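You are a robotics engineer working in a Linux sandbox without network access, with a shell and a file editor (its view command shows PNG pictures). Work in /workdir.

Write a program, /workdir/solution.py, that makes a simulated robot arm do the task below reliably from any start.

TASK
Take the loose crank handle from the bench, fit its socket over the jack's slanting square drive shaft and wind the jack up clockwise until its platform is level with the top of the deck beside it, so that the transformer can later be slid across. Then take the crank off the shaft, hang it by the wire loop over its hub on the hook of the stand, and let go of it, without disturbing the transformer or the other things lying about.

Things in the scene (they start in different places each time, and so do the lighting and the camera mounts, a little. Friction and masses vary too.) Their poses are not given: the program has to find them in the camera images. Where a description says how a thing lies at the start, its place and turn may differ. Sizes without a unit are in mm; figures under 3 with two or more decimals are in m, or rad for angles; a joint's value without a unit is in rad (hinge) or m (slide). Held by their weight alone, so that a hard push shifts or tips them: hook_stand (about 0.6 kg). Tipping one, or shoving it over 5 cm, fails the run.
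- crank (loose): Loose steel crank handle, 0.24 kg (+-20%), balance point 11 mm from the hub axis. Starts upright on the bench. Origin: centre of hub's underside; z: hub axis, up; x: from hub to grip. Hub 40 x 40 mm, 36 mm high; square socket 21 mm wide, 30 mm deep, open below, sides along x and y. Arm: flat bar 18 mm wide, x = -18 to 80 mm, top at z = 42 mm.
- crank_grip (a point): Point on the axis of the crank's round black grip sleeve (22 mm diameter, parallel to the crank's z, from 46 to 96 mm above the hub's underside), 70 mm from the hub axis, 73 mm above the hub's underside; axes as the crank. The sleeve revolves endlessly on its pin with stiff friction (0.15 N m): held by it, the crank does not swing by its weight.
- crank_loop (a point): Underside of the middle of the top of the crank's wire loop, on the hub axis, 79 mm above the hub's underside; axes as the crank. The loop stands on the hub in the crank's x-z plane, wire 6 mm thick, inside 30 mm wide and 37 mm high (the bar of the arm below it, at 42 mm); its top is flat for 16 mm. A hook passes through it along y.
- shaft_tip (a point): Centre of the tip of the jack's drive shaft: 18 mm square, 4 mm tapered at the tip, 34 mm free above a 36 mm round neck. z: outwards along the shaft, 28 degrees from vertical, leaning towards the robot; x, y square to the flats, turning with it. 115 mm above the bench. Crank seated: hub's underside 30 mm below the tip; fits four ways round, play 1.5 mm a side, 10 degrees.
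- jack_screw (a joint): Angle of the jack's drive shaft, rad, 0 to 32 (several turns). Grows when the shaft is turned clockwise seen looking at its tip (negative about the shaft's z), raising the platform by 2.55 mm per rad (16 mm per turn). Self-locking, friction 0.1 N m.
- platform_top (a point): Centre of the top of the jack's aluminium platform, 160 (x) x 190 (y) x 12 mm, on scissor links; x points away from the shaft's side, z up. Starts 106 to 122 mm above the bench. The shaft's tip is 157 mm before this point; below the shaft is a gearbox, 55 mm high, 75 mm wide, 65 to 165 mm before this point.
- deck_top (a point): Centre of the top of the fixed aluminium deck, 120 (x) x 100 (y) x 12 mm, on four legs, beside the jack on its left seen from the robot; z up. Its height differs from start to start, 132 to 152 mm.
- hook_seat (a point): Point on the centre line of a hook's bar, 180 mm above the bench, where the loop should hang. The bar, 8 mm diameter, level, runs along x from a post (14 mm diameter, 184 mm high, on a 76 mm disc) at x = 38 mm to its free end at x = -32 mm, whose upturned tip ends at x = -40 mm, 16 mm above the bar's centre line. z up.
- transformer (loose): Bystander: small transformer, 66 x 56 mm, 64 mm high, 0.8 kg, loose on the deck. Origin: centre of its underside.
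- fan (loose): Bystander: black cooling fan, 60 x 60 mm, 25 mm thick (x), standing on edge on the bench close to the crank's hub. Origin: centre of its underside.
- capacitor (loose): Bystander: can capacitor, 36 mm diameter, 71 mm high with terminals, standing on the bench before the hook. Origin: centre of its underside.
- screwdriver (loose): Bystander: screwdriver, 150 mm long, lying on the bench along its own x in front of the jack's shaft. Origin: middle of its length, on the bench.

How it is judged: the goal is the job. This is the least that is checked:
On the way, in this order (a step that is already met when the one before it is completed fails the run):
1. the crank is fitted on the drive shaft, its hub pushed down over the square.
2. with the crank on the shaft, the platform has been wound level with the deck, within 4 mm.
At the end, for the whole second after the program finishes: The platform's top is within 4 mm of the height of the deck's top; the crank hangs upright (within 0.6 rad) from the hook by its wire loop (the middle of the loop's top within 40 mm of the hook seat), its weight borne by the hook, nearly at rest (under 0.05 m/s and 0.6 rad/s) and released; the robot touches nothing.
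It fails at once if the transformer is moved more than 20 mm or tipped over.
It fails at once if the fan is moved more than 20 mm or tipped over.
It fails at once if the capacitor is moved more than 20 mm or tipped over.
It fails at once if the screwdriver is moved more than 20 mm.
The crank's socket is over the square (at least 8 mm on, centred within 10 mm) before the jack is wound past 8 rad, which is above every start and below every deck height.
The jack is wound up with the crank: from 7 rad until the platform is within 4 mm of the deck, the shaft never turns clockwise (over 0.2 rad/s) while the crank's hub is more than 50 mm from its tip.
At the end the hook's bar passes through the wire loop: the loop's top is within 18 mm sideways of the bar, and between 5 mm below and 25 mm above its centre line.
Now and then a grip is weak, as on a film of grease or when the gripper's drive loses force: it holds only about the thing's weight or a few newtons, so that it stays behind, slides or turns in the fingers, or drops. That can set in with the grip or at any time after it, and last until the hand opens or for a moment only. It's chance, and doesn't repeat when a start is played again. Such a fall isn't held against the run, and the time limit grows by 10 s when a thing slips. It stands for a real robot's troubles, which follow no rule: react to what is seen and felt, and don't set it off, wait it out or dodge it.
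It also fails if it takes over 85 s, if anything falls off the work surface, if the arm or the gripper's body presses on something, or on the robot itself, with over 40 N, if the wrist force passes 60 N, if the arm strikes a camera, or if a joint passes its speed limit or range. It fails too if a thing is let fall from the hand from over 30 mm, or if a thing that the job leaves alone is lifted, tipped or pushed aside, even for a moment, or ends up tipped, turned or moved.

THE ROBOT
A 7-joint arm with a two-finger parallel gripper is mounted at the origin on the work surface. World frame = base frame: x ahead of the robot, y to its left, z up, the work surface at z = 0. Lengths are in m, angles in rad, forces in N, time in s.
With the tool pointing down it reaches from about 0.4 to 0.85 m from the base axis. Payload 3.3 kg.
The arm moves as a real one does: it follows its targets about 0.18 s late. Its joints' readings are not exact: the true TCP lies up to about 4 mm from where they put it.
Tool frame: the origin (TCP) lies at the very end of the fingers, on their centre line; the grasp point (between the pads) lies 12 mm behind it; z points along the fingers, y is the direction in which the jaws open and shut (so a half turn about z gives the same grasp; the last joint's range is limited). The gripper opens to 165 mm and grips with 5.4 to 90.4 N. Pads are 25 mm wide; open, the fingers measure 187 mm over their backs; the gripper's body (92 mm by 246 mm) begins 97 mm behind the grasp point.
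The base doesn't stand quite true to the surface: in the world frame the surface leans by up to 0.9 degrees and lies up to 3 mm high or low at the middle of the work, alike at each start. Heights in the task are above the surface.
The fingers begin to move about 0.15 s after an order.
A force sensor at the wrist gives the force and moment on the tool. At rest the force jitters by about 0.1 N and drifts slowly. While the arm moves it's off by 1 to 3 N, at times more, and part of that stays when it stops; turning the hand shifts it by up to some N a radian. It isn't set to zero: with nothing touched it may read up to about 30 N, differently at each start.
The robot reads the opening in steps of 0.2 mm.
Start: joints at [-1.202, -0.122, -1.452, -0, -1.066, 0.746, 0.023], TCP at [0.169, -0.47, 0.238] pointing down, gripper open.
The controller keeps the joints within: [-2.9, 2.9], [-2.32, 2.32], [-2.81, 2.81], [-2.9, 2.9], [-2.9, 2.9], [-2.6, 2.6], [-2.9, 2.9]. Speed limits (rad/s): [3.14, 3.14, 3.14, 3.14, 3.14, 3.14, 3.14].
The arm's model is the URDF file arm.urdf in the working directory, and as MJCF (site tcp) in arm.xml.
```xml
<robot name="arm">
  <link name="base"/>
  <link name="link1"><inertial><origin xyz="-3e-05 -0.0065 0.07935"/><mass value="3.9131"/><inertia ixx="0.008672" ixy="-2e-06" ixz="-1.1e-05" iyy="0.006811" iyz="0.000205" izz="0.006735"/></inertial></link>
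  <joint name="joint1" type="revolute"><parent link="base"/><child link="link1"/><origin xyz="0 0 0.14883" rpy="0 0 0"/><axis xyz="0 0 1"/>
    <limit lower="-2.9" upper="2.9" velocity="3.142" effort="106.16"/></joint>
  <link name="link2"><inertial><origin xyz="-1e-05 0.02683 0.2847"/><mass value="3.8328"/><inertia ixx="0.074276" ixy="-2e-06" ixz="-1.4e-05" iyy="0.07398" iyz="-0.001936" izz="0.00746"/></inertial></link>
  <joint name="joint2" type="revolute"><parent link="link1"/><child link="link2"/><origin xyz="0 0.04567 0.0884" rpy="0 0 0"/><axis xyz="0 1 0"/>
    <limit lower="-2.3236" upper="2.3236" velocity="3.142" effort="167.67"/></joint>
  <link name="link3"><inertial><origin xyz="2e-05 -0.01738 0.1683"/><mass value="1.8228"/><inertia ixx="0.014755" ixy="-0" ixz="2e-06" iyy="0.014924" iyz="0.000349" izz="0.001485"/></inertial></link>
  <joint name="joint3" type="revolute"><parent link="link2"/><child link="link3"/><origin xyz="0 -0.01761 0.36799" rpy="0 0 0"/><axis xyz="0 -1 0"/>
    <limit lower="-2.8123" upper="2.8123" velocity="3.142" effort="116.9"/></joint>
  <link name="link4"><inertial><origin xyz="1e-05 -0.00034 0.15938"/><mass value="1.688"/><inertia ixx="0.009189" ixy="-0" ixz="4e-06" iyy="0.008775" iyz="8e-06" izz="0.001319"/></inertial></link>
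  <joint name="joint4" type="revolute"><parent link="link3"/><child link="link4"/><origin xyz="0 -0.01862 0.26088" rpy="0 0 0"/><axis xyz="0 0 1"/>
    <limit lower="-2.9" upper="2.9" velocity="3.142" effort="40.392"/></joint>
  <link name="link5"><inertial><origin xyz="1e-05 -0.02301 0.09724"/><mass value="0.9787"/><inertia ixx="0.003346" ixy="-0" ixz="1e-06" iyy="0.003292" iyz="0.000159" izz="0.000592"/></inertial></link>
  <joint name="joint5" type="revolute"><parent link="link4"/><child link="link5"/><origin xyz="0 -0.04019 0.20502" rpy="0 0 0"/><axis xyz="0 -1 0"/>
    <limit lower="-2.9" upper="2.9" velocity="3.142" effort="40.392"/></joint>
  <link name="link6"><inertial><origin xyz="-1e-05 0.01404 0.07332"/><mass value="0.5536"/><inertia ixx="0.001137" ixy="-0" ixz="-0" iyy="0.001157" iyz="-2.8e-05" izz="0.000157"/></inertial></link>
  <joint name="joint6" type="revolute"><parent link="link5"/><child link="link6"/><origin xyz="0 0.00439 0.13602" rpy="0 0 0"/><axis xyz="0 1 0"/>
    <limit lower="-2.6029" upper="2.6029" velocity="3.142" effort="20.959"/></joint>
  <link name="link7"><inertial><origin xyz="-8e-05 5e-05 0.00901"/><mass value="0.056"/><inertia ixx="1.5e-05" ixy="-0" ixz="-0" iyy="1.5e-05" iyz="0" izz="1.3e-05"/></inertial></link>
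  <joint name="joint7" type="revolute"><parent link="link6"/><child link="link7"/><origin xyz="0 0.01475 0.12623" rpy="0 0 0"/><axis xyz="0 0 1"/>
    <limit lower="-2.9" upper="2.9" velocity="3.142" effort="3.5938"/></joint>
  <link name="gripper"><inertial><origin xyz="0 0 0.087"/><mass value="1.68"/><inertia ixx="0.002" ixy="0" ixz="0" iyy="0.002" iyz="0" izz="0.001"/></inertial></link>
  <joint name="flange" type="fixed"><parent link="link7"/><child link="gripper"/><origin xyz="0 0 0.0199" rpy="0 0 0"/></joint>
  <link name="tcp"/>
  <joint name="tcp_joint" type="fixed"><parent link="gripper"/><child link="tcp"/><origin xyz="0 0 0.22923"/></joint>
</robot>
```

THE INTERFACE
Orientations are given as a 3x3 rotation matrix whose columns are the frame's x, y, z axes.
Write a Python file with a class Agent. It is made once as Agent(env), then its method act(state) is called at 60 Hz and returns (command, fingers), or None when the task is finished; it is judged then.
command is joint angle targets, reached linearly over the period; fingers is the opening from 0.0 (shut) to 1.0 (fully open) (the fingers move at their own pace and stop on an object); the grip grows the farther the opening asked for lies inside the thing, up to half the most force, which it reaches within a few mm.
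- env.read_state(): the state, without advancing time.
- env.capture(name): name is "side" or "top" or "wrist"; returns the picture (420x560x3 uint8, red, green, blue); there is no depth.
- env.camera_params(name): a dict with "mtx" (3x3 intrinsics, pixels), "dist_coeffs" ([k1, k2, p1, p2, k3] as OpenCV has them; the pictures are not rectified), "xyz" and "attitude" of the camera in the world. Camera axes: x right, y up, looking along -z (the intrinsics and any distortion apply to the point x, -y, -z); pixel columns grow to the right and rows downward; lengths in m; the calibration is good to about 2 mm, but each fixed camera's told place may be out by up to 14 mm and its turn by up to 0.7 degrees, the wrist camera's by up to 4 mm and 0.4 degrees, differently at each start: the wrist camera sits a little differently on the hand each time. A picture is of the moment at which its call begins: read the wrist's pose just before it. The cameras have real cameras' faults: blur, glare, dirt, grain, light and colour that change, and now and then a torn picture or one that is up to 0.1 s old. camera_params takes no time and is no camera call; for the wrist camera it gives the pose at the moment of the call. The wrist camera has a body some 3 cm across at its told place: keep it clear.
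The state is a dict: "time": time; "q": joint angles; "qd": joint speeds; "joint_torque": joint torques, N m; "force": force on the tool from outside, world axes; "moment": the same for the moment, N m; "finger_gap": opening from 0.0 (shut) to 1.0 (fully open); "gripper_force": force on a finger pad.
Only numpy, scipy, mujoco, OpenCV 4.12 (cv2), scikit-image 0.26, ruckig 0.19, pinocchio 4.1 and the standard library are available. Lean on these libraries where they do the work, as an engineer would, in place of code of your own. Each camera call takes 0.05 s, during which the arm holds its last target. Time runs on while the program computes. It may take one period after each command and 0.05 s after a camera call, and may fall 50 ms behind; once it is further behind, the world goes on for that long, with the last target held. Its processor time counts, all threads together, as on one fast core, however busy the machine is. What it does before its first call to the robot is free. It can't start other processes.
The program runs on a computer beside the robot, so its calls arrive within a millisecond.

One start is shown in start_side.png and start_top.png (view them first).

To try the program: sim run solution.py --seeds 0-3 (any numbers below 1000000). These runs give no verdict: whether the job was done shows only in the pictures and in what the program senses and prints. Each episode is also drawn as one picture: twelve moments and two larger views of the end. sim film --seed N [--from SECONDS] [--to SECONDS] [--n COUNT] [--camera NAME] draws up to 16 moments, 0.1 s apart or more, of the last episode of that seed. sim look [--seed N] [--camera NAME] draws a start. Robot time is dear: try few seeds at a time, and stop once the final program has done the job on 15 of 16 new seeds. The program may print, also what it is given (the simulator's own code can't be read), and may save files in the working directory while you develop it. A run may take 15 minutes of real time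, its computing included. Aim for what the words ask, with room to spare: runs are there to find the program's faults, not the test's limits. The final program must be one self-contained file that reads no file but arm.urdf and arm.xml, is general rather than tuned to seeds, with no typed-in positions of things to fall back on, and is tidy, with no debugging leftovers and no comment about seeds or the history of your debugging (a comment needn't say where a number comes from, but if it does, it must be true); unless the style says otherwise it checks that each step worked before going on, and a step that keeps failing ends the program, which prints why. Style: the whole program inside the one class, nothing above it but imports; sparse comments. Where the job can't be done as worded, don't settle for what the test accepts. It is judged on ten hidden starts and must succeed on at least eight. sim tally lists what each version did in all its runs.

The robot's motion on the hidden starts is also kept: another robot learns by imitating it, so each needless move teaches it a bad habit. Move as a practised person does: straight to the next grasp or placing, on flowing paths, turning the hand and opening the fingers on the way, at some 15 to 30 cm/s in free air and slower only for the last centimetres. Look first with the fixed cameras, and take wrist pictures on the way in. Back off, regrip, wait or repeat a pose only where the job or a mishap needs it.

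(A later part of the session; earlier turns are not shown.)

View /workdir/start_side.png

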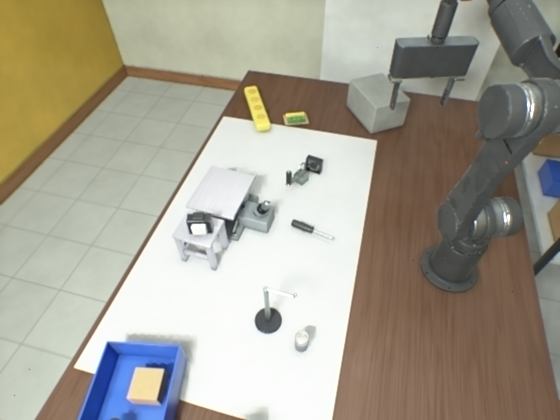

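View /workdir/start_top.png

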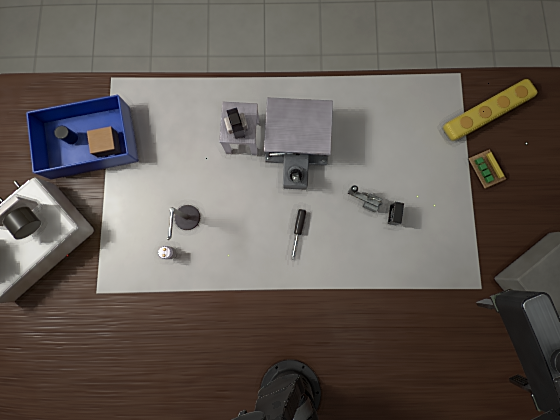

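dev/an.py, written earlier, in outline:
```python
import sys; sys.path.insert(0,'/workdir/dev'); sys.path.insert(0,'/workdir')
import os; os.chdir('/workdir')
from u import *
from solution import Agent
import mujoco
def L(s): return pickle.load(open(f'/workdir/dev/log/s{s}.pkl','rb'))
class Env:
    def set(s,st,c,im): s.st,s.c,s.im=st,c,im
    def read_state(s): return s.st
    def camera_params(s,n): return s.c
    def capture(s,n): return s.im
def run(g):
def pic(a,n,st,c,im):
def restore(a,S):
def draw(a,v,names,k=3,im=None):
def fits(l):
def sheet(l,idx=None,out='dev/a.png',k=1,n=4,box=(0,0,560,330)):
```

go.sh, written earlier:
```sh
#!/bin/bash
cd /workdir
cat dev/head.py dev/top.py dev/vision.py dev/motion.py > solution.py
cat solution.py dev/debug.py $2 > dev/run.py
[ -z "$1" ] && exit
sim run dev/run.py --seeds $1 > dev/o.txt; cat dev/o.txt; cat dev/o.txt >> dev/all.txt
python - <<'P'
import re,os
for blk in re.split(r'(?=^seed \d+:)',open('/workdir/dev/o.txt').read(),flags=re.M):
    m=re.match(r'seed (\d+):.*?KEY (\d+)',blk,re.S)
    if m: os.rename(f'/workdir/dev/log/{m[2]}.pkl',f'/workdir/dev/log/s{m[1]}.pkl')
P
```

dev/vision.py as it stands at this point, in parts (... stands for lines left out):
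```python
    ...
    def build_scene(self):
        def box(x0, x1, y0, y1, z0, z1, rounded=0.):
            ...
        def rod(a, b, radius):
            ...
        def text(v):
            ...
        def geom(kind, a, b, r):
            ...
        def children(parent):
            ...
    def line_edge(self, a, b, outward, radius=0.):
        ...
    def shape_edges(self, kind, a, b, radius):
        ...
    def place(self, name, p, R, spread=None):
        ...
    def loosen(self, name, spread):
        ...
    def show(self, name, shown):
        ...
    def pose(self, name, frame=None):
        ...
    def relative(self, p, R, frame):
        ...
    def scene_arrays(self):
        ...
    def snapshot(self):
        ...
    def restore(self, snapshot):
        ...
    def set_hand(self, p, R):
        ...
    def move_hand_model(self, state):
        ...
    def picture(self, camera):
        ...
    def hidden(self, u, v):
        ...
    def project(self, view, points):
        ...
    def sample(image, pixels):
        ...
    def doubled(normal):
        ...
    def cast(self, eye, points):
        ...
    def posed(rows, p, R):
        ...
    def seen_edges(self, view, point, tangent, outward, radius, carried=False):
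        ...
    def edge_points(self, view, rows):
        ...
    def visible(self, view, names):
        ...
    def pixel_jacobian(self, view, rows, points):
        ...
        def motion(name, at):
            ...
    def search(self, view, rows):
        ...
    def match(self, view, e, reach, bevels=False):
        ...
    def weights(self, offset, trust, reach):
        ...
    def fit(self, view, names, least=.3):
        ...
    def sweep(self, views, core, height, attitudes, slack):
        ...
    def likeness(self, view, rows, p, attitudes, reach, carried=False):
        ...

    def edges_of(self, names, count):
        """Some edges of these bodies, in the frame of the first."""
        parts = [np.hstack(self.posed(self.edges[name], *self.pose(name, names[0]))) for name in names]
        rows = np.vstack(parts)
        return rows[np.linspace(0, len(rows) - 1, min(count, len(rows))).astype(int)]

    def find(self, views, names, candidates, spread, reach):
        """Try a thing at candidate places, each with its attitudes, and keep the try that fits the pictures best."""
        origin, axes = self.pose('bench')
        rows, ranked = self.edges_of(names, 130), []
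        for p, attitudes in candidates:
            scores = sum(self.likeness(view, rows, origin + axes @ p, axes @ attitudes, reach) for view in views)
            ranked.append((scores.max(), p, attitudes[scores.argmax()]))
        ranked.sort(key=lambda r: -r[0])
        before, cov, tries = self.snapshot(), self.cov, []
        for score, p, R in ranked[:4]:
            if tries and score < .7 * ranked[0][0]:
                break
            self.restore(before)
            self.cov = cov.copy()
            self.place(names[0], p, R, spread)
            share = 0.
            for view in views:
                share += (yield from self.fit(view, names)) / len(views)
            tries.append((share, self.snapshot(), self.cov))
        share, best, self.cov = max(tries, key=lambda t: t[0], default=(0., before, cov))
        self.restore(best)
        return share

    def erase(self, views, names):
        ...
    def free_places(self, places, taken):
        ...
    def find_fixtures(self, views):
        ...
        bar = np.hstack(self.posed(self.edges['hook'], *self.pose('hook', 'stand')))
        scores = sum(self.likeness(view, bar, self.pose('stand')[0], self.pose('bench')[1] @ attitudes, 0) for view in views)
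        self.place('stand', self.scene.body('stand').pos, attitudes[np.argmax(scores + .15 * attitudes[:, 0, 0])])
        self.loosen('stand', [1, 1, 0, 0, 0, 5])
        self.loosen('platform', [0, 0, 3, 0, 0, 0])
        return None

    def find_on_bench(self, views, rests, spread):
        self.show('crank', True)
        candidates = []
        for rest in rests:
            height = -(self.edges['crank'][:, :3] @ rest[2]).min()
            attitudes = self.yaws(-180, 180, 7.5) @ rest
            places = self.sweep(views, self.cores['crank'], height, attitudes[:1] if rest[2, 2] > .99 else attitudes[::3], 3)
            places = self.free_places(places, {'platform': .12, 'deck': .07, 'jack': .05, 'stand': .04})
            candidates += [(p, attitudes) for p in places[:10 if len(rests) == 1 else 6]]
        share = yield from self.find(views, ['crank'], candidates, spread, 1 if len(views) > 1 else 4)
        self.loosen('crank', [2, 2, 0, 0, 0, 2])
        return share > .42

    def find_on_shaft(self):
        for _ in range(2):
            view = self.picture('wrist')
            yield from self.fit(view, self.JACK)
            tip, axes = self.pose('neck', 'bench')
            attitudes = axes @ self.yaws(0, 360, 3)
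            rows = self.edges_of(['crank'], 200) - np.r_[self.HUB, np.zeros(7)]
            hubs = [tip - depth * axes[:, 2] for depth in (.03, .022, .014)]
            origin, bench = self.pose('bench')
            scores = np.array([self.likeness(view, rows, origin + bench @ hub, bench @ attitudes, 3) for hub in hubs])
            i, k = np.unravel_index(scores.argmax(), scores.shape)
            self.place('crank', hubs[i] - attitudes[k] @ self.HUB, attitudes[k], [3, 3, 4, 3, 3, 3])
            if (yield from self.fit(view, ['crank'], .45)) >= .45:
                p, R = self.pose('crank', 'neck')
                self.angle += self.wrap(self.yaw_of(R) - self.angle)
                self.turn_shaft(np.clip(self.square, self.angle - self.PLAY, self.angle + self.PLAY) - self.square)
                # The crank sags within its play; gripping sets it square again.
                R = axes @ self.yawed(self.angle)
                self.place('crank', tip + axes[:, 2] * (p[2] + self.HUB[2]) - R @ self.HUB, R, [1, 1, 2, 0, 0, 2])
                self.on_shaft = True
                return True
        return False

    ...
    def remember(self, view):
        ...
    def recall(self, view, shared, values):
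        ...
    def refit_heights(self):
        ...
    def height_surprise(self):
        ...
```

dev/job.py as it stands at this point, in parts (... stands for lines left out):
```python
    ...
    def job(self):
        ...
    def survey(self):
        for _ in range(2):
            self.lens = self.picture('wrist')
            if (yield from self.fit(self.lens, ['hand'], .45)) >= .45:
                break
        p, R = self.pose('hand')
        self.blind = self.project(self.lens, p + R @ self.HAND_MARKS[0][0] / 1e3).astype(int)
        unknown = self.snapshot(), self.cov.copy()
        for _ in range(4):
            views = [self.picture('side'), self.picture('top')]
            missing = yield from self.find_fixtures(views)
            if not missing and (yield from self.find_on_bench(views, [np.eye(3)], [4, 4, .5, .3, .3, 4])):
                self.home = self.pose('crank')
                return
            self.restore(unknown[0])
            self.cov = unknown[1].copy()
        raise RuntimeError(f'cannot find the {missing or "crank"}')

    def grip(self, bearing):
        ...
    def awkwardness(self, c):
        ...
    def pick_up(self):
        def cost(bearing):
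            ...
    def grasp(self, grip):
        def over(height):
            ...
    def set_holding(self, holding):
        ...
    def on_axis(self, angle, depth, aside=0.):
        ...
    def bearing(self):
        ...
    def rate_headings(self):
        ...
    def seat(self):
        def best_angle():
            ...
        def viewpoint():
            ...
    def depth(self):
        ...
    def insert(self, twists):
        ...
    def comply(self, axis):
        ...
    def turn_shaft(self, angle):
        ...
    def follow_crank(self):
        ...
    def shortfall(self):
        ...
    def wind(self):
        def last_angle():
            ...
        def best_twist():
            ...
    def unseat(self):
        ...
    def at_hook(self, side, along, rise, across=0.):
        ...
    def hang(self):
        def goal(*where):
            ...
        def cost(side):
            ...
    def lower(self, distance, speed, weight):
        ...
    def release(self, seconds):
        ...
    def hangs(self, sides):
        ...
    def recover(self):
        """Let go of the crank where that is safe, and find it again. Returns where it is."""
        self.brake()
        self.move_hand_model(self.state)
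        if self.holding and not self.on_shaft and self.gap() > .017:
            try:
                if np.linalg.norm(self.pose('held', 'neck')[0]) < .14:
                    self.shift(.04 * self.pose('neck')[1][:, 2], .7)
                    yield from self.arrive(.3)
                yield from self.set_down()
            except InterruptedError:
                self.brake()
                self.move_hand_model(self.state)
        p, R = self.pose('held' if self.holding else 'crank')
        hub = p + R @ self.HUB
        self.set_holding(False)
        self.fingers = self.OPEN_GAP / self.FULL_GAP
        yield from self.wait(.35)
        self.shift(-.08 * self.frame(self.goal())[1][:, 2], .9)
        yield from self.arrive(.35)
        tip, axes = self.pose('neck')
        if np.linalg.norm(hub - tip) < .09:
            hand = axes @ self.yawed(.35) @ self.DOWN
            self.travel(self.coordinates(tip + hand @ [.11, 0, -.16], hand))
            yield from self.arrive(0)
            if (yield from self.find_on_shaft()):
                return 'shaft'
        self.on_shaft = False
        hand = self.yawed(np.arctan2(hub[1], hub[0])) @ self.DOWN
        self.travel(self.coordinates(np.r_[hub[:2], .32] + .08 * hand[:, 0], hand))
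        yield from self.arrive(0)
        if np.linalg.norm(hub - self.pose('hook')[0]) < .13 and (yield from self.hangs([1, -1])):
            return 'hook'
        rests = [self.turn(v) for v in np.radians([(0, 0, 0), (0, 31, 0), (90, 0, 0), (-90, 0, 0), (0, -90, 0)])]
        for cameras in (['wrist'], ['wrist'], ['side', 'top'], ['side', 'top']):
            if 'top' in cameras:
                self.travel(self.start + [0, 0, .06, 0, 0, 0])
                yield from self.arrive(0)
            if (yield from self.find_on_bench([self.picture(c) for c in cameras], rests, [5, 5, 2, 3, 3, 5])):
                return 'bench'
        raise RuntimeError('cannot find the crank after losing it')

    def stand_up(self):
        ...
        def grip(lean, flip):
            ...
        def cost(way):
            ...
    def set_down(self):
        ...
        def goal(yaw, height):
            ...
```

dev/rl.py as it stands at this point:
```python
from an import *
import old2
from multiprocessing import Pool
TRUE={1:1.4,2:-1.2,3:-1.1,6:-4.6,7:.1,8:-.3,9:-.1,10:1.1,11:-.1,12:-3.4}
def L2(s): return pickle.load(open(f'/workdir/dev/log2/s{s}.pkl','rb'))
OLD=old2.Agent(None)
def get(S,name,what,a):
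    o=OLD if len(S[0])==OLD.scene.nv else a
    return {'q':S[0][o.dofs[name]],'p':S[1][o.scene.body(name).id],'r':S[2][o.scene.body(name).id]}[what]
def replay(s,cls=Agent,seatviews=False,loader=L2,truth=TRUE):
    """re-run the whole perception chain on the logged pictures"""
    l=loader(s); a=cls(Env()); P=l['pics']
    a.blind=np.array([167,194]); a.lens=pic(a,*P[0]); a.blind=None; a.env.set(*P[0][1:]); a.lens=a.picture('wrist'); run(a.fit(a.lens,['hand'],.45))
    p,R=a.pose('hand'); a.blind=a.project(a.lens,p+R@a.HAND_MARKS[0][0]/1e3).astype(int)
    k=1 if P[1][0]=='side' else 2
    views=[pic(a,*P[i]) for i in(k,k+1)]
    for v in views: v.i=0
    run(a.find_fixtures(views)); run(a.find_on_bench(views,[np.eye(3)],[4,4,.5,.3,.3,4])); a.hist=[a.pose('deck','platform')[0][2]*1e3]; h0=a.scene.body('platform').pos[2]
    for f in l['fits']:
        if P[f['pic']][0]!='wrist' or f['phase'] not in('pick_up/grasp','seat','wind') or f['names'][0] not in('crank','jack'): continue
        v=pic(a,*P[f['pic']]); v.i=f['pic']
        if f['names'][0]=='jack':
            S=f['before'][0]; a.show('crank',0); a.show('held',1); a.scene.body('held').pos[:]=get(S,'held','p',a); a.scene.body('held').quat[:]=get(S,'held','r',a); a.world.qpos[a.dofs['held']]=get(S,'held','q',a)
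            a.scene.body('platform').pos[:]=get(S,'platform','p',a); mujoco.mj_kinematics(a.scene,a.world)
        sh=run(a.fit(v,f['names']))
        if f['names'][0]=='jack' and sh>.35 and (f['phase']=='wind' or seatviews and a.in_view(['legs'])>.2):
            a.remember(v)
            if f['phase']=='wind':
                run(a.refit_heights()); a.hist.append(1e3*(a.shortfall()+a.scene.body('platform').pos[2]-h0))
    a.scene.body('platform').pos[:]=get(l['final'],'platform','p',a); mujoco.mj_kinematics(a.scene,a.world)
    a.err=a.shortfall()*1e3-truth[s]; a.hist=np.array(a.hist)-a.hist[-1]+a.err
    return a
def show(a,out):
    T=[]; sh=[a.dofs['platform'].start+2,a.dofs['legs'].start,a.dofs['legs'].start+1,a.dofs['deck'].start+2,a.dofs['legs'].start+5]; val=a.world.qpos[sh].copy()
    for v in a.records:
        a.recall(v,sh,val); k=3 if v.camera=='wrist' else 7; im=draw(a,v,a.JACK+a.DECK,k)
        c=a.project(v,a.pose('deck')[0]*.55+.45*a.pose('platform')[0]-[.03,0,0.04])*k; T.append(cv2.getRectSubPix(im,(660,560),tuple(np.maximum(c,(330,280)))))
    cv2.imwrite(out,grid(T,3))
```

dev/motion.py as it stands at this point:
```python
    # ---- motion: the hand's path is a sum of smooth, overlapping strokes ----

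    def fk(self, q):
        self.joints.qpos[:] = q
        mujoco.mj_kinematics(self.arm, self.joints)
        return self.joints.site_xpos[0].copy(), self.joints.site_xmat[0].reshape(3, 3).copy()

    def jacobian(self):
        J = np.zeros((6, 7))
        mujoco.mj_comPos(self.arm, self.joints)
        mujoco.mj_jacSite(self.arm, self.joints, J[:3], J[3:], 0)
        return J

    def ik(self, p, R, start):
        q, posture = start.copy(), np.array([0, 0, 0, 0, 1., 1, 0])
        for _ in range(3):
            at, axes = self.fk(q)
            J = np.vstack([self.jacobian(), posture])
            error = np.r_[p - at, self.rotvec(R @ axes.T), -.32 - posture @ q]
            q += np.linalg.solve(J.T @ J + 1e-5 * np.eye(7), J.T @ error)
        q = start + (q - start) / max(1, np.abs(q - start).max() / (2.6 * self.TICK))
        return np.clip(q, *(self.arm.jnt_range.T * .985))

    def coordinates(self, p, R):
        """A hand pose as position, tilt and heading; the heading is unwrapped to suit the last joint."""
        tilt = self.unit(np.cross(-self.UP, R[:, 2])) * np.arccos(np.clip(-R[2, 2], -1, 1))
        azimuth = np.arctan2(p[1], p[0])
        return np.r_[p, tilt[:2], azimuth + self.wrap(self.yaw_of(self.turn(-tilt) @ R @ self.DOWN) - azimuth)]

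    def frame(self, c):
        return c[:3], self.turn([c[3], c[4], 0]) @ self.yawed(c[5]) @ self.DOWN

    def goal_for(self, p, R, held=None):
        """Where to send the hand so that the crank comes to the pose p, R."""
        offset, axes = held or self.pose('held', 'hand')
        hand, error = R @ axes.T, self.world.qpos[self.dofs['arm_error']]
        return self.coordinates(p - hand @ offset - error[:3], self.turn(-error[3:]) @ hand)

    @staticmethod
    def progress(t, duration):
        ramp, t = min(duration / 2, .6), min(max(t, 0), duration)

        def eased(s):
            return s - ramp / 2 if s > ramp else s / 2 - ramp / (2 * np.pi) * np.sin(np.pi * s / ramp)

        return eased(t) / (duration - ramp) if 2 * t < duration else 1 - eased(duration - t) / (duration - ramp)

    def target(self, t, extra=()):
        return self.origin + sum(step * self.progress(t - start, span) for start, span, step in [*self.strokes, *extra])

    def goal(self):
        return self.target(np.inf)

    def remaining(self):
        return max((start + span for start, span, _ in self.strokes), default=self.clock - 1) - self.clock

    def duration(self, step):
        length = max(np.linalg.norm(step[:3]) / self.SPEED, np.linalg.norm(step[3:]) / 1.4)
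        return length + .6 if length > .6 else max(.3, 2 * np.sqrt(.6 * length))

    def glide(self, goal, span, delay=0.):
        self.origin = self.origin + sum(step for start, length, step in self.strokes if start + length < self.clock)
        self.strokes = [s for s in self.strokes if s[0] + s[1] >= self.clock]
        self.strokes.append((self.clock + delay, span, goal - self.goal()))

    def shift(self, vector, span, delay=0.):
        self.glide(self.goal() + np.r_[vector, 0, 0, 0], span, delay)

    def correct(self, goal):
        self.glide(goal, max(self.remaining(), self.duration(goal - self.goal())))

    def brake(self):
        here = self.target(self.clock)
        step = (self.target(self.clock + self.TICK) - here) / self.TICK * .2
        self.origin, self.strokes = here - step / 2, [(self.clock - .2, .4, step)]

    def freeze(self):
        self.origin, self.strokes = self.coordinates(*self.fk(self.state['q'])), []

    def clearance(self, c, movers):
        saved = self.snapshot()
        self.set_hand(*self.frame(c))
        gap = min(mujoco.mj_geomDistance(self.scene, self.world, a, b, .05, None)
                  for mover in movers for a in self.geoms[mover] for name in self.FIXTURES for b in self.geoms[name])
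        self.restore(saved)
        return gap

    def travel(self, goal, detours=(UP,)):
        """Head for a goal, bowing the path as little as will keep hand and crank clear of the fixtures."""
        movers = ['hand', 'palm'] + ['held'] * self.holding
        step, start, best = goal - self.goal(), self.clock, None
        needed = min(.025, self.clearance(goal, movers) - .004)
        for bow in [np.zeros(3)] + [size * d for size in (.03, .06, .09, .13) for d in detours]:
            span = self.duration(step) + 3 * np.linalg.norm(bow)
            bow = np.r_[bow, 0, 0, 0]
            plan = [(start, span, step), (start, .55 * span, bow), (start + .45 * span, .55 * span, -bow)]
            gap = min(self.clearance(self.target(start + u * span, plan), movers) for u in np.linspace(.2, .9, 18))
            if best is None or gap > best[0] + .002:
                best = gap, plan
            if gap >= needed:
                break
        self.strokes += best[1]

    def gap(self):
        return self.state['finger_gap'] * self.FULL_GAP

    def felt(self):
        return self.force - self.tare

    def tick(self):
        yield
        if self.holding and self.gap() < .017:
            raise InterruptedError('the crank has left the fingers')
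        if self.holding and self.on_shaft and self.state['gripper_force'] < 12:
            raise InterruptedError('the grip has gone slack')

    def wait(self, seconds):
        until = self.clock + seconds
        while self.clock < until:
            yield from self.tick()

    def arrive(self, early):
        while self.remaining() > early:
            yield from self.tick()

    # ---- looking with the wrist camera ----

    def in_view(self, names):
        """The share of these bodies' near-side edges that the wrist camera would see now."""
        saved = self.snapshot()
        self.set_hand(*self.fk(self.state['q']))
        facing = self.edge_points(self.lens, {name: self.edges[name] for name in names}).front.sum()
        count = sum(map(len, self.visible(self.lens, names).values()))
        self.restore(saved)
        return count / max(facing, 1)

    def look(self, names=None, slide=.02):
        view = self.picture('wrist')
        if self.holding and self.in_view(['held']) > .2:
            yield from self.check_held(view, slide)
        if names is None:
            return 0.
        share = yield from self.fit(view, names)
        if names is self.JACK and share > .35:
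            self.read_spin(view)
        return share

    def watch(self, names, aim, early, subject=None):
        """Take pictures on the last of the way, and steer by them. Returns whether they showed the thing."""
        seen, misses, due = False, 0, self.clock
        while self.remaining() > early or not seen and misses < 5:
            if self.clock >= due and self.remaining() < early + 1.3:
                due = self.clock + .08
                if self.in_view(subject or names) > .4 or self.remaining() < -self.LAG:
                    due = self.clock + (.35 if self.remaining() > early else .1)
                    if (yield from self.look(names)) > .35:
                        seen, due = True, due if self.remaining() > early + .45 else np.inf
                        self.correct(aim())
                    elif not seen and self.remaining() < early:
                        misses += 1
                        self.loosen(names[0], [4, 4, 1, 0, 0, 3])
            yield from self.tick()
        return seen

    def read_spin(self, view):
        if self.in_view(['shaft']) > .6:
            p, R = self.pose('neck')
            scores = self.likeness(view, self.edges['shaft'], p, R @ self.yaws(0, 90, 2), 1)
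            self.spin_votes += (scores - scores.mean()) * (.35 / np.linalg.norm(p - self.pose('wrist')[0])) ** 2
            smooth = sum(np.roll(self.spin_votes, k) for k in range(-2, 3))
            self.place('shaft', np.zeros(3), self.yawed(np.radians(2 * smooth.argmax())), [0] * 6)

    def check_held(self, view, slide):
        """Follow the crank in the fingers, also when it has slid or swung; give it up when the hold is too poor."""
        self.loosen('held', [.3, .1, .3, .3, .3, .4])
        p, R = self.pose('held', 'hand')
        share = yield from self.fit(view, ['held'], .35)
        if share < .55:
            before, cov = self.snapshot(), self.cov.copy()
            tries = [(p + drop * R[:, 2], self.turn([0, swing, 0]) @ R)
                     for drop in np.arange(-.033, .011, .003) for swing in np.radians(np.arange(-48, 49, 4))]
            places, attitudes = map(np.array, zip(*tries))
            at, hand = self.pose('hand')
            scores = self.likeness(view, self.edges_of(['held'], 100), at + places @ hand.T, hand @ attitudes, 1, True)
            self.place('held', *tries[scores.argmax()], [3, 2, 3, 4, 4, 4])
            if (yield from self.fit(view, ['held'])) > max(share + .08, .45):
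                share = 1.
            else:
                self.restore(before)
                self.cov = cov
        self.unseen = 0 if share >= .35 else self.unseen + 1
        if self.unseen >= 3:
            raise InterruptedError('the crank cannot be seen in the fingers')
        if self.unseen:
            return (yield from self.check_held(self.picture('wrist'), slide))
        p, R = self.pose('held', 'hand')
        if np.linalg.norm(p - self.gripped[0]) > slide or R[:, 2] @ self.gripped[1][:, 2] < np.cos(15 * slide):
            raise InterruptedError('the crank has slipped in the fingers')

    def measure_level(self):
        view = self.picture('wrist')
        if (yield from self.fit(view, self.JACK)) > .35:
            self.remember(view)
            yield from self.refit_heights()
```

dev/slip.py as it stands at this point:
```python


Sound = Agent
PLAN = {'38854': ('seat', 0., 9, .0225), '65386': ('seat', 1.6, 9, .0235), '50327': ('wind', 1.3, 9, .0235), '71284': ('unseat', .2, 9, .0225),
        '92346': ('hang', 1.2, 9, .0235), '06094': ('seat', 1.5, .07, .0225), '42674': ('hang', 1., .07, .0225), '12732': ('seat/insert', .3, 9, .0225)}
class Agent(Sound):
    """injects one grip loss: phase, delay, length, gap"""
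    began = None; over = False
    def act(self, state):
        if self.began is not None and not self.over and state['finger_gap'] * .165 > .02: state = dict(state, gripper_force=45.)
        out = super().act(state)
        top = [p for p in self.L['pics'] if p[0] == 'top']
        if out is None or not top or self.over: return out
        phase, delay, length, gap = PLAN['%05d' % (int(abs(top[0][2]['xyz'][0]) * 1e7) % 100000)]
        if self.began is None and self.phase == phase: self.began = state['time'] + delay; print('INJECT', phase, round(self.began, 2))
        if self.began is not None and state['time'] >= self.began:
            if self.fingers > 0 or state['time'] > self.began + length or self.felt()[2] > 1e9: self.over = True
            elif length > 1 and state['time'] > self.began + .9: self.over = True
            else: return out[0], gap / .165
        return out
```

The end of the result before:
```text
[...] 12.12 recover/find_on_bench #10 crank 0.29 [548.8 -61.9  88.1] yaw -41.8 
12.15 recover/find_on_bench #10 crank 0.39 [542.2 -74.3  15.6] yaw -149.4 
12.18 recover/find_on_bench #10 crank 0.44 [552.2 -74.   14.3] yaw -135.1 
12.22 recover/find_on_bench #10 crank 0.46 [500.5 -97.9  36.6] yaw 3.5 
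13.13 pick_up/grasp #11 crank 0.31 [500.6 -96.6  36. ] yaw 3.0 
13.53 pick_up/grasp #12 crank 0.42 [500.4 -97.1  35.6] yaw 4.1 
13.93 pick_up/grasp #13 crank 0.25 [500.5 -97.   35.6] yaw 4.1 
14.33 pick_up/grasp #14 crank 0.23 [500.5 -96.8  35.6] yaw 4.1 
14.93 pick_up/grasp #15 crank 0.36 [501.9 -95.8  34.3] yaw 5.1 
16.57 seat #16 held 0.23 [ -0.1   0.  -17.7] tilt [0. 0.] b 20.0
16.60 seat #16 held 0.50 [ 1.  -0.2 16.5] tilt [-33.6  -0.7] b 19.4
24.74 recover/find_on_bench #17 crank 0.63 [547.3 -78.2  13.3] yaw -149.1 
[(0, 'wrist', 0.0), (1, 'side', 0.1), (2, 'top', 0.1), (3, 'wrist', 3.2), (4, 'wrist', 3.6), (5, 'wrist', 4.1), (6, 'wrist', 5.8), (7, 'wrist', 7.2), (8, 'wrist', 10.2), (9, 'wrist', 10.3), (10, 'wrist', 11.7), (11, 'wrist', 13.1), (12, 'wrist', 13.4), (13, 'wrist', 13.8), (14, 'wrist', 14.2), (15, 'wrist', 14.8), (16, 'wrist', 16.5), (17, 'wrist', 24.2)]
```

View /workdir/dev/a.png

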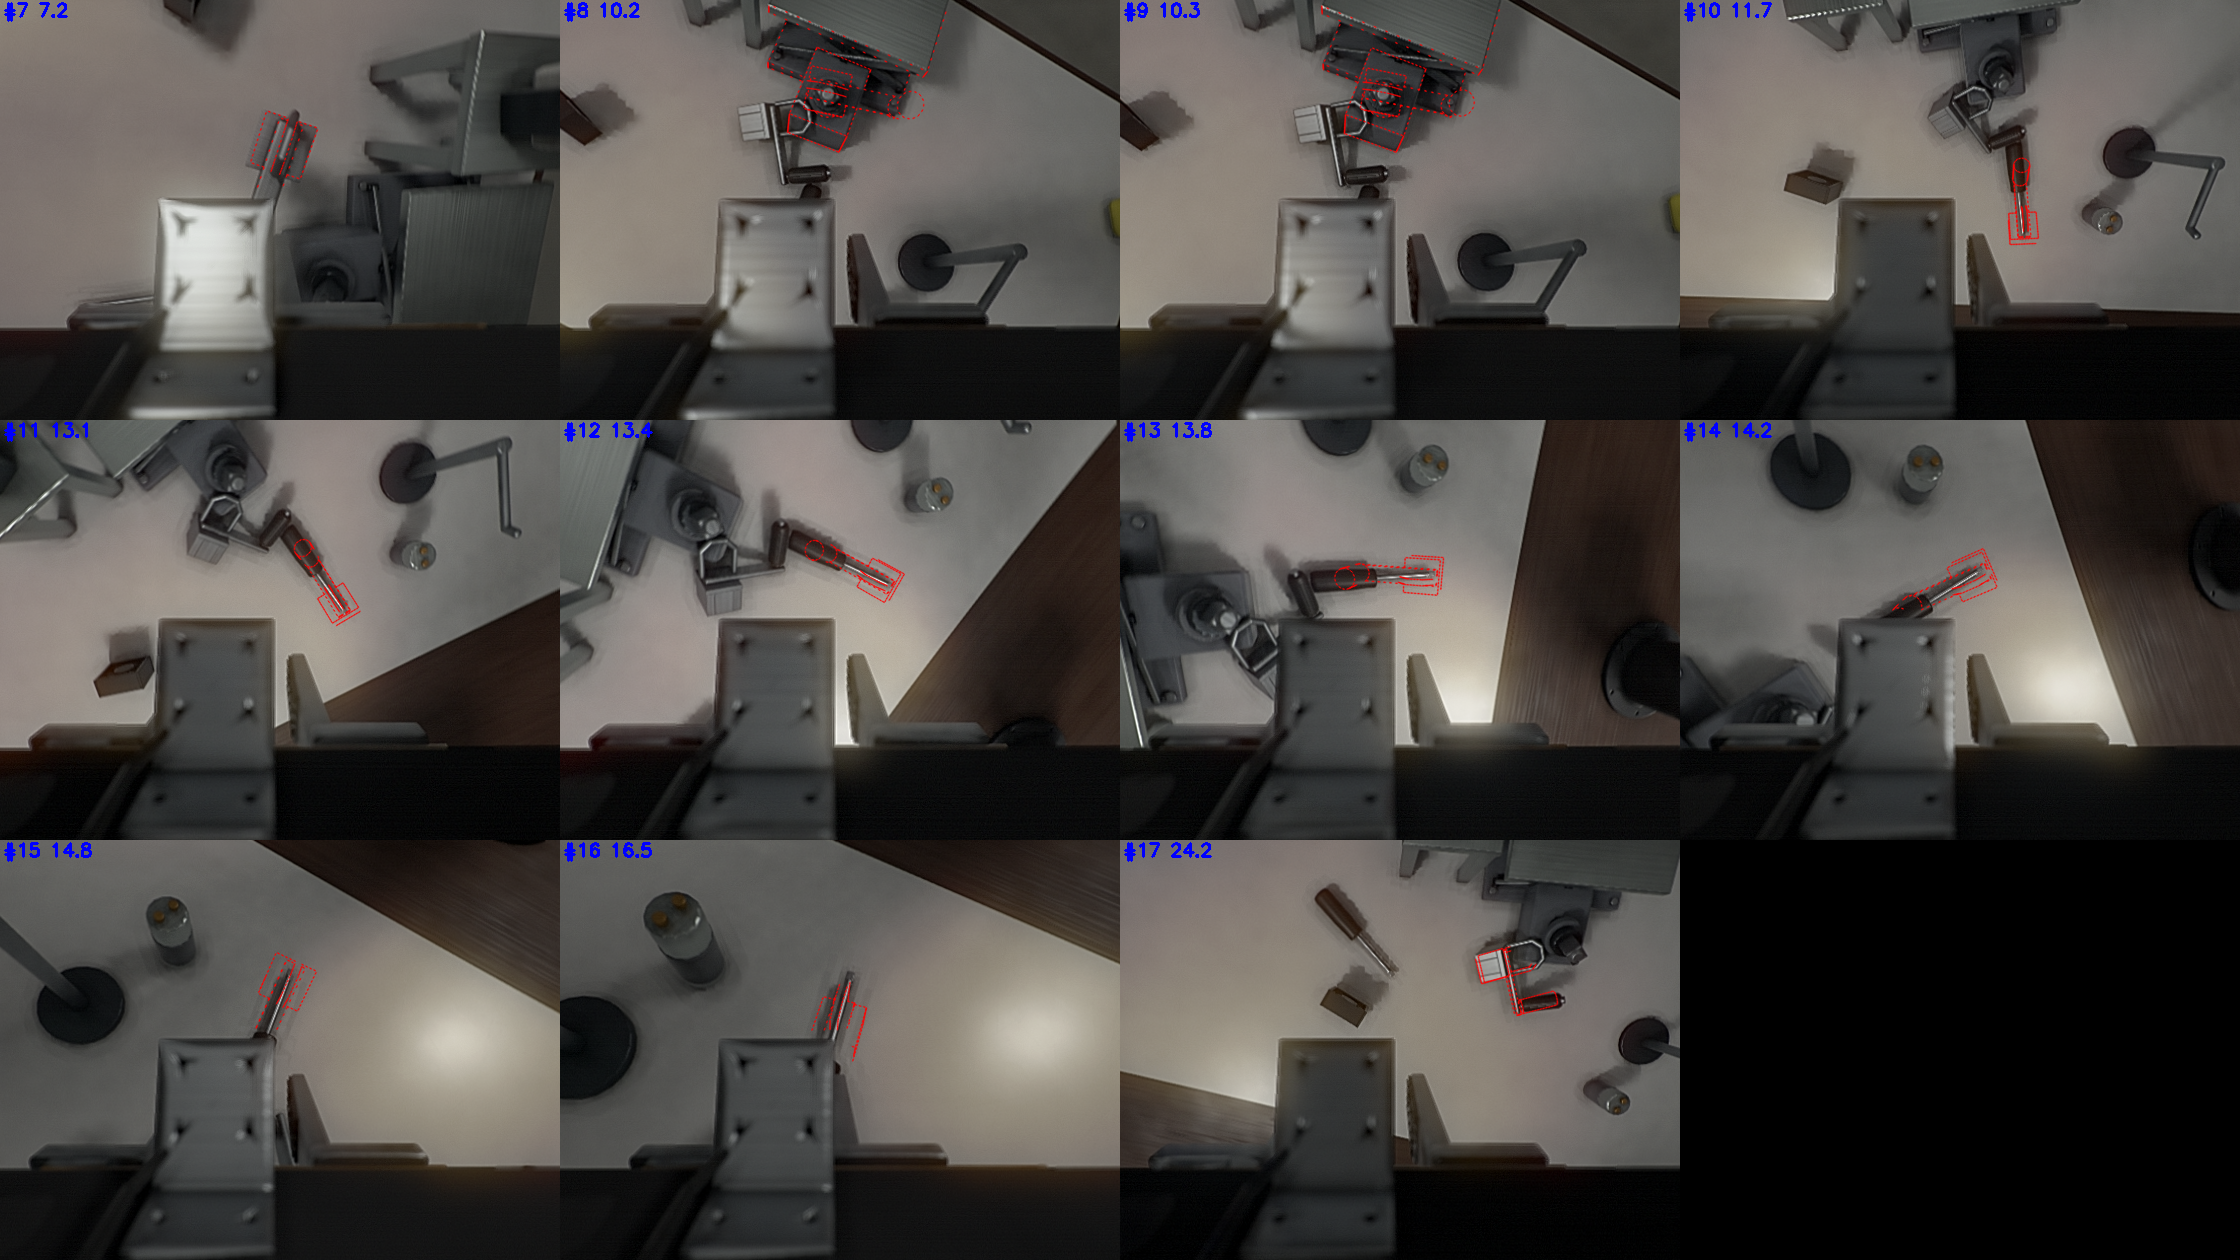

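```bash
cd /workdir/dev && python - <<'E'
s=open('vision.py').read()
a=s[s.index("    def find_on_bench"):s.index("    def find_on_shaft")]
b='''    def find_on_bench(self, views, rests, spread, least):
        self.show('crank', True)
        candidates = []
        for rest in rests:
            height = -(self.edges['crank'][:, :3] @ rest[2]).min()
            attitudes = self.yaws(-180, 180, 7.5) @ rest
            outlines = attitudes[:1] if rest[2, 2] > .99 else attitudes[::3]
            places = self.sweep(views, self.cores['crank'], height, outlines, 3)
            places = self.free_places(places, {'platform': .12, 'deck': .07, 'jack': .05, 'stand': .04})
            candidates += [(p, attitudes) for p in places[:10 if len(rests) == 1 else 6]]
            yield
        share = yield from self.find(views, ['crank'], candidates, spread, 1 if len(views) > 1 else 4, len(rests) > 1)
        self.loosen('crank', [2, 2, 0, 0, 0, 2])
        return share > least

'''
s=s.replace(a,b)
a=s[s.index("    def find(self"):s.index("    def erase")]
b='''    def find(self, views, names, candidates, spread, reach, thorough=False):
        """Try a thing at candidate places, each with its attitudes, and keep the try that fits the pictures best."""
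        origin, axes = self.pose('bench')
        rows, ranked = self.edges_of(names, 130), []
        for p, attitudes in candidates:
            scores = sum(self.likeness(view, rows, origin + axes @ p, axes @ attitudes, reach) for view in views)
            ranked.append((scores.max(), p, attitudes[scores.argmax()]))
        ranked.sort(key=lambda r: -r[0])
        before, cov, tries = self.snapshot(), self.cov, []
        for score, p, R in ranked[:8 if thorough else 4]:
            if tries and score < .7 * ranked[0][0]:
                break
            self.restore(before)
            for _ in range(3 if thorough else 1):
                self.cov = cov.copy()
                self.place(names[0], p, R, spread)
                share = 0.
                for view in views:
                    share += (yield from self.fit(view, names)) / len(views)
                tries.append((share, self.snapshot(), self.cov))
                p, R = self.pose(names[0], 'bench')
                self.restore(before)
        share, best, self.cov = max(tries, key=lambda t: t[0], default=(0., before, cov))
        self.restore(best)
        return share

'''
s=s.replace(a,b)
open('vision.py','w').write(s)
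s=open('job.py').read()
s=s.replace("[np.eye(3)], [4, 4, .5, .3, .3, 4])","[np.eye(3)], [4, 4, .5, .3, .3, 4], .42)")
a=s[s.index("        rests = [self.turn"):s.index("        raise RuntimeError('cannot find the crank after")]
b='''        leans = [(0, 0, 0), (0, 31, 0), (90, 0, 0), (-90, 0, 0), (0, -90, 0), (55, 0, 0), (-55, 0, 0)]
        rests = [self.turn(lean) for lean in np.radians(leans)]
        for cameras, least in [(['wrist'], .57)] * 2 + [(['side', 'top'], .52)] * 2:
            if 'top' in cameras:
                self.travel(self.start + [0, 0, .06, 0, 0, 0])
                yield from self.arrive(0)
            views = [self.picture(camera) for camera in cameras]
            if (yield from self.find_on_bench(views, rests, [5, 5, 3, 7, 7, 5], least)):
                return 'bench'
'''
s=s.replace(a,b)
open('job.py','w').write(s)
for f in ('rl.py',):
    s=open(f).read(); s=s.replace("[4,4,.5,.3,.3,4])","[4,4,.5,.3,.3,4],.42)"); open(f,'w').write(s)
E
./go.sh; cat > fb.py <<'E'
from an import *
import time
from multiprocessing import Pool
def f(x):
    s,i=x; l=L(s); a=Agent(Env()); F=[f for f in l['fits'] if f['pic']==i][0]
    restore(a,F['before'][0]); a.cov=F['before'][1].copy(); a.show('held',0); a.blind=np.array([167,194])
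    v=pic(a,*l['pics'][i])
    leans = [(0, 0, 0), (0, 31, 0), (90, 0, 0), (-90, 0, 0), (0, -90, 0), (55, 0, 0), (-55, 0, 0)]
    rests=[a.turn(x) for x in np.radians(leans)]
    sh=[]; o=a.find
    def find(*k):
        r=yield from o(*k); sh.append(r); return r
    a.find=find; t=time.process_time()
    run(a.find_on_bench([v],rests,[5,5,3,7,7,5],.57)); p,R=a.pose('crank','bench')
    print(x,'%.2f'%sh[0],(p*1e3).round(1),R[2].round(2),'%.2f s'%(time.process_time()-t))
    return draw(a,v,['crank'],2)[:560,200:1000]
if __name__=='__main__':
    with Pool(4) as P: T=P.map(f,[(1,i) for i in (8,9,10,11,12,17)])
    cv2.imwrite('dev/a.png',grid(T,3))
E
OPENBLAS_NUM_THREADS=1 python fb.py
```

View /workdir/dev/a.png

```text
(1, 8) 0.66 [ -3.3 -70.   17.7] [-0.38 -0.92  0.06] 1.77 s
(1, 11) 0.49 [  2.1 -66.   19.2] [-0.06 -1.   -0.06] 1.74 s
(1, 10) 0.56 [ -5.7 -71.8  16.5] [-0.37 -0.87  0.32] 1.64 s
(1, 17) 0.79 [ -3.9 -75.7  20.8] [ 0.05 -0.92  0.38] 1.40 s
(1, 9) 0.66 [ -4.  -72.1  21.8] [-0.4  -0.92  0.04] 1.58 s
(1, 12) 0.54 [  1.1 -68.2  15.8] [-0.09 -0.98 -0.17] 1.99 s
```

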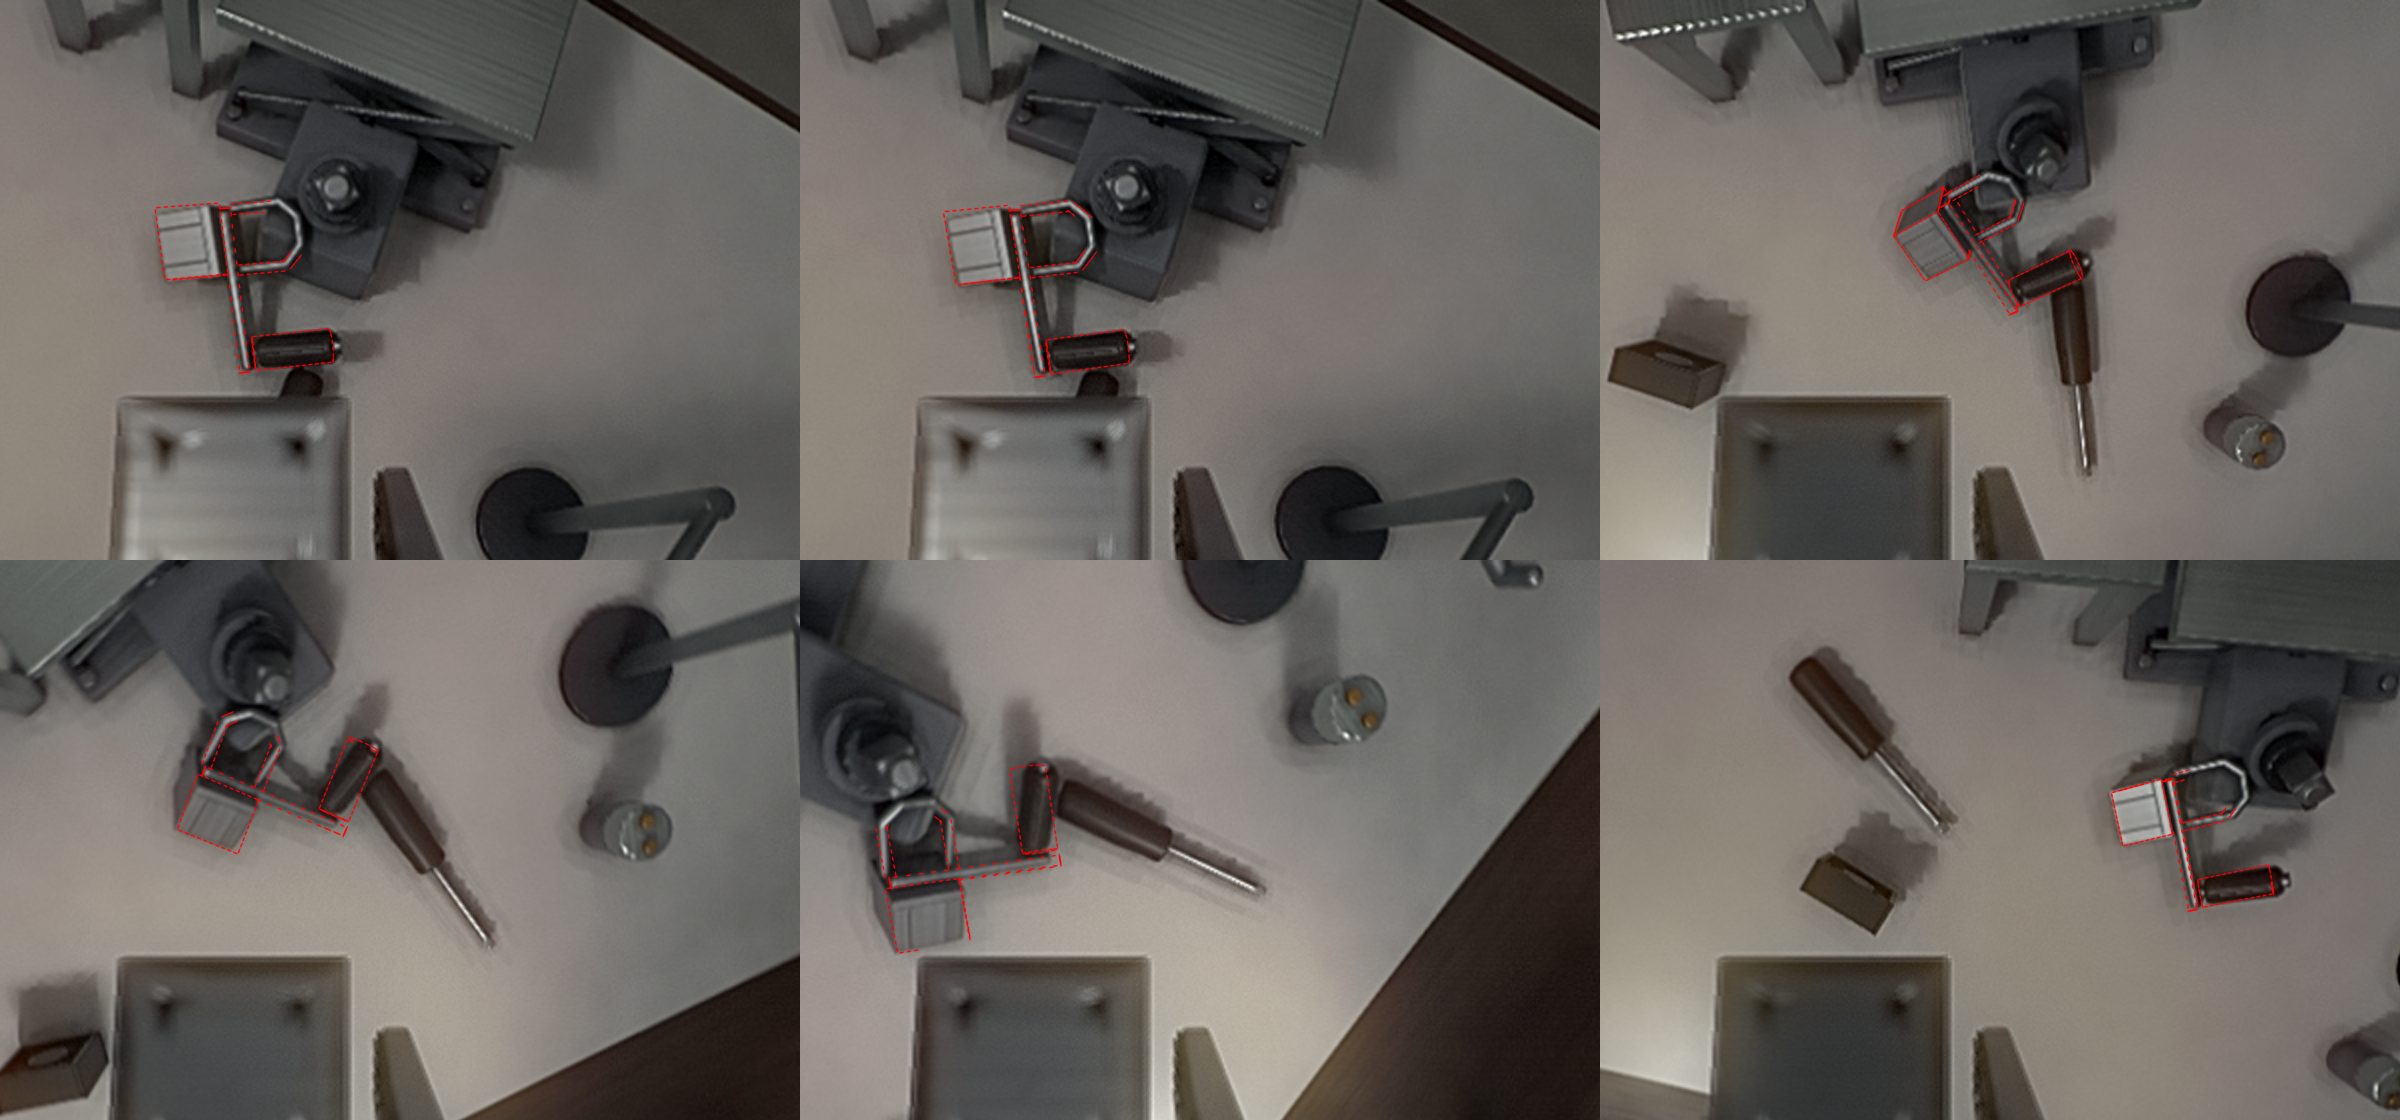

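```bash
cd /workdir/dev && python - <<'E'
s=open('job.py').read()
s=s.replace("(['wrist'], .57)","(['wrist'], .54)")
open('job.py','w').write(s)
s=open('motion.py').read()
a="""        if self.unseen:
            return (yield"""
assert a in s
s=s.replace(a,"""        if self.unseen:
            yield from self.tick()
            return (yield""")
open('motion.py','w').write(s)
s=open('slip.py').read()
s=s.replace("class Agent(Sound)","PLAN.update({'38854': ('seat', .85, .4, .032), '92346': ('hang', 1.6, .4, .032), '65386': ('seat', 1.6, 9, .0235)})\nclass Agent(Sound)")
open('slip.py','w').write(s)
E
./go.sh 0,1,4 dev/slip.py | cut -c1-900
```

```text
seed 0: ran (35.05 s, 2.07 s of it while the program computed)
  peaks (forces smoothed over 0.04 s; joint_speed as a share of its limit): {'wrist_N': 4.46, 'joint_speed': 0.67}
  printed:
    INJECT seat 5.02
    Recovering: the crank cannot be seen in the fingers.
    Recovering: the crank could not be set down upright.
    Recovering: the crank has slipped in the fingers.
    Stopped: there is no room for the hand to reach the crank.
    KEY 38854 0.0:survey 0.4:survey/find_on_bench 0.5:pick_up/grasp 4.2:seat 5.7:recover 7.9:recover/find_on_bench 8.9:stand_up/grasp 11.9:stand_up 12.6:stand_up/set_down 14.8:stand_up/set_down/lower 15.9:stand_up/set_down 16.4:recover 18.9:recover/find_on_bench 20.0:pick_up/grasp 23.1:seat 25.3:recover 25.8:recover/set_down 28.5:recover/set_down/lower 29.6:recover/set_down 30.1:recover 32.7:recover/find_on_bench 33.8:
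    deck [128.1 170.1 147.6] shortfall 33.5 bench [-3.2  8.2  4.9]
    heights []
seed 1: ran (14.27 s, 0.52 s of it while the program computed)
  peaks (forces smoothed over 0.04 s; joint_speed as a share of its limit): {'wrist_N': 4.18, 'joint_speed': 0.52}
  printed:
    INJECT seat 7.07
    Recovering: the crank has slipped in the fingers.
    Stopped: there is no room for the hand to reach the crank.
    KEY 65386 0.0:survey 0.4:survey/find_on_bench 0.5:pick_up/grasp 5.5:seat 7.4:recover 7.8:recover/set_down 8.2:recover 10.2:recover/find_on_shaft 10.5:recover 11.7:recover/find_on_bench 13.0:
    deck [106.5 166.8 150.7] shortfall 43.2 bench [-1.6 -0.   1.5]
    heights []
seed 4: ran (59.23 s, 2.75 s of it while the program computed)
  peaks (forces smoothed over 0.04 s; joint_speed as a share of its limit): {'wrist_N': 24.02, 'joint_speed': 0.48}
  printed:
    INJECT hang 17.95
    Recovering: the crank has left the fingers.
    Recovering: the crank has slipped in the fingers.
    KEY 92346 0.0:survey 0.4:survey/find_on_bench 0.5:pick_up/grasp 4.2:seat 7.3:seat/insert 9.1:seat 9.2:wind 15.1:unseat 16.4:hang 18.6:recover 20.9:recover/hangs 21.4:recover/find_on_bench 24.7:recover 28.0:recover/find_on_bench 28.8:stand_up/grasp 33.1:stand_up 33.8:stand_up/set_down 36.7:stand_up/set_down/lower 37.3:stand_up/set_down 37.8:stand_up 38.4:pick_up/grasp 41.4:hang 41.9:recover/set_down 43.1:recover/set_down/lower 43.6:recover/set_down 44.1:recover 46.4:recover/find_on_bench 47.7:pick_up/grasp 50.3:hang 55.4:hang/lower 55.9:hang 57.6:hang/hangs 57.8:
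    deck [119.8 164.6 148. ] shortfall 0.1 bench [-2.3  3.8  1.3]
    heights [(147.1, 1.4, 0.02), (147.7, 1.2, 0.018), (147.6, 1.3, 0.018), (148.3, 1.5, 0.017), (147.9, 1.3, 0.018), (147.9, 1.4, 0.018), (148.0, 1.4, 0.018)]
seed 0 drawn, picture: /workdir/pics/film_52_0.png
seed 1 drawn, picture: /workdir/pics/film_52_1.png
seed 4 drawn, picture: /workdir/pics/film_52_4.png
3 run
```

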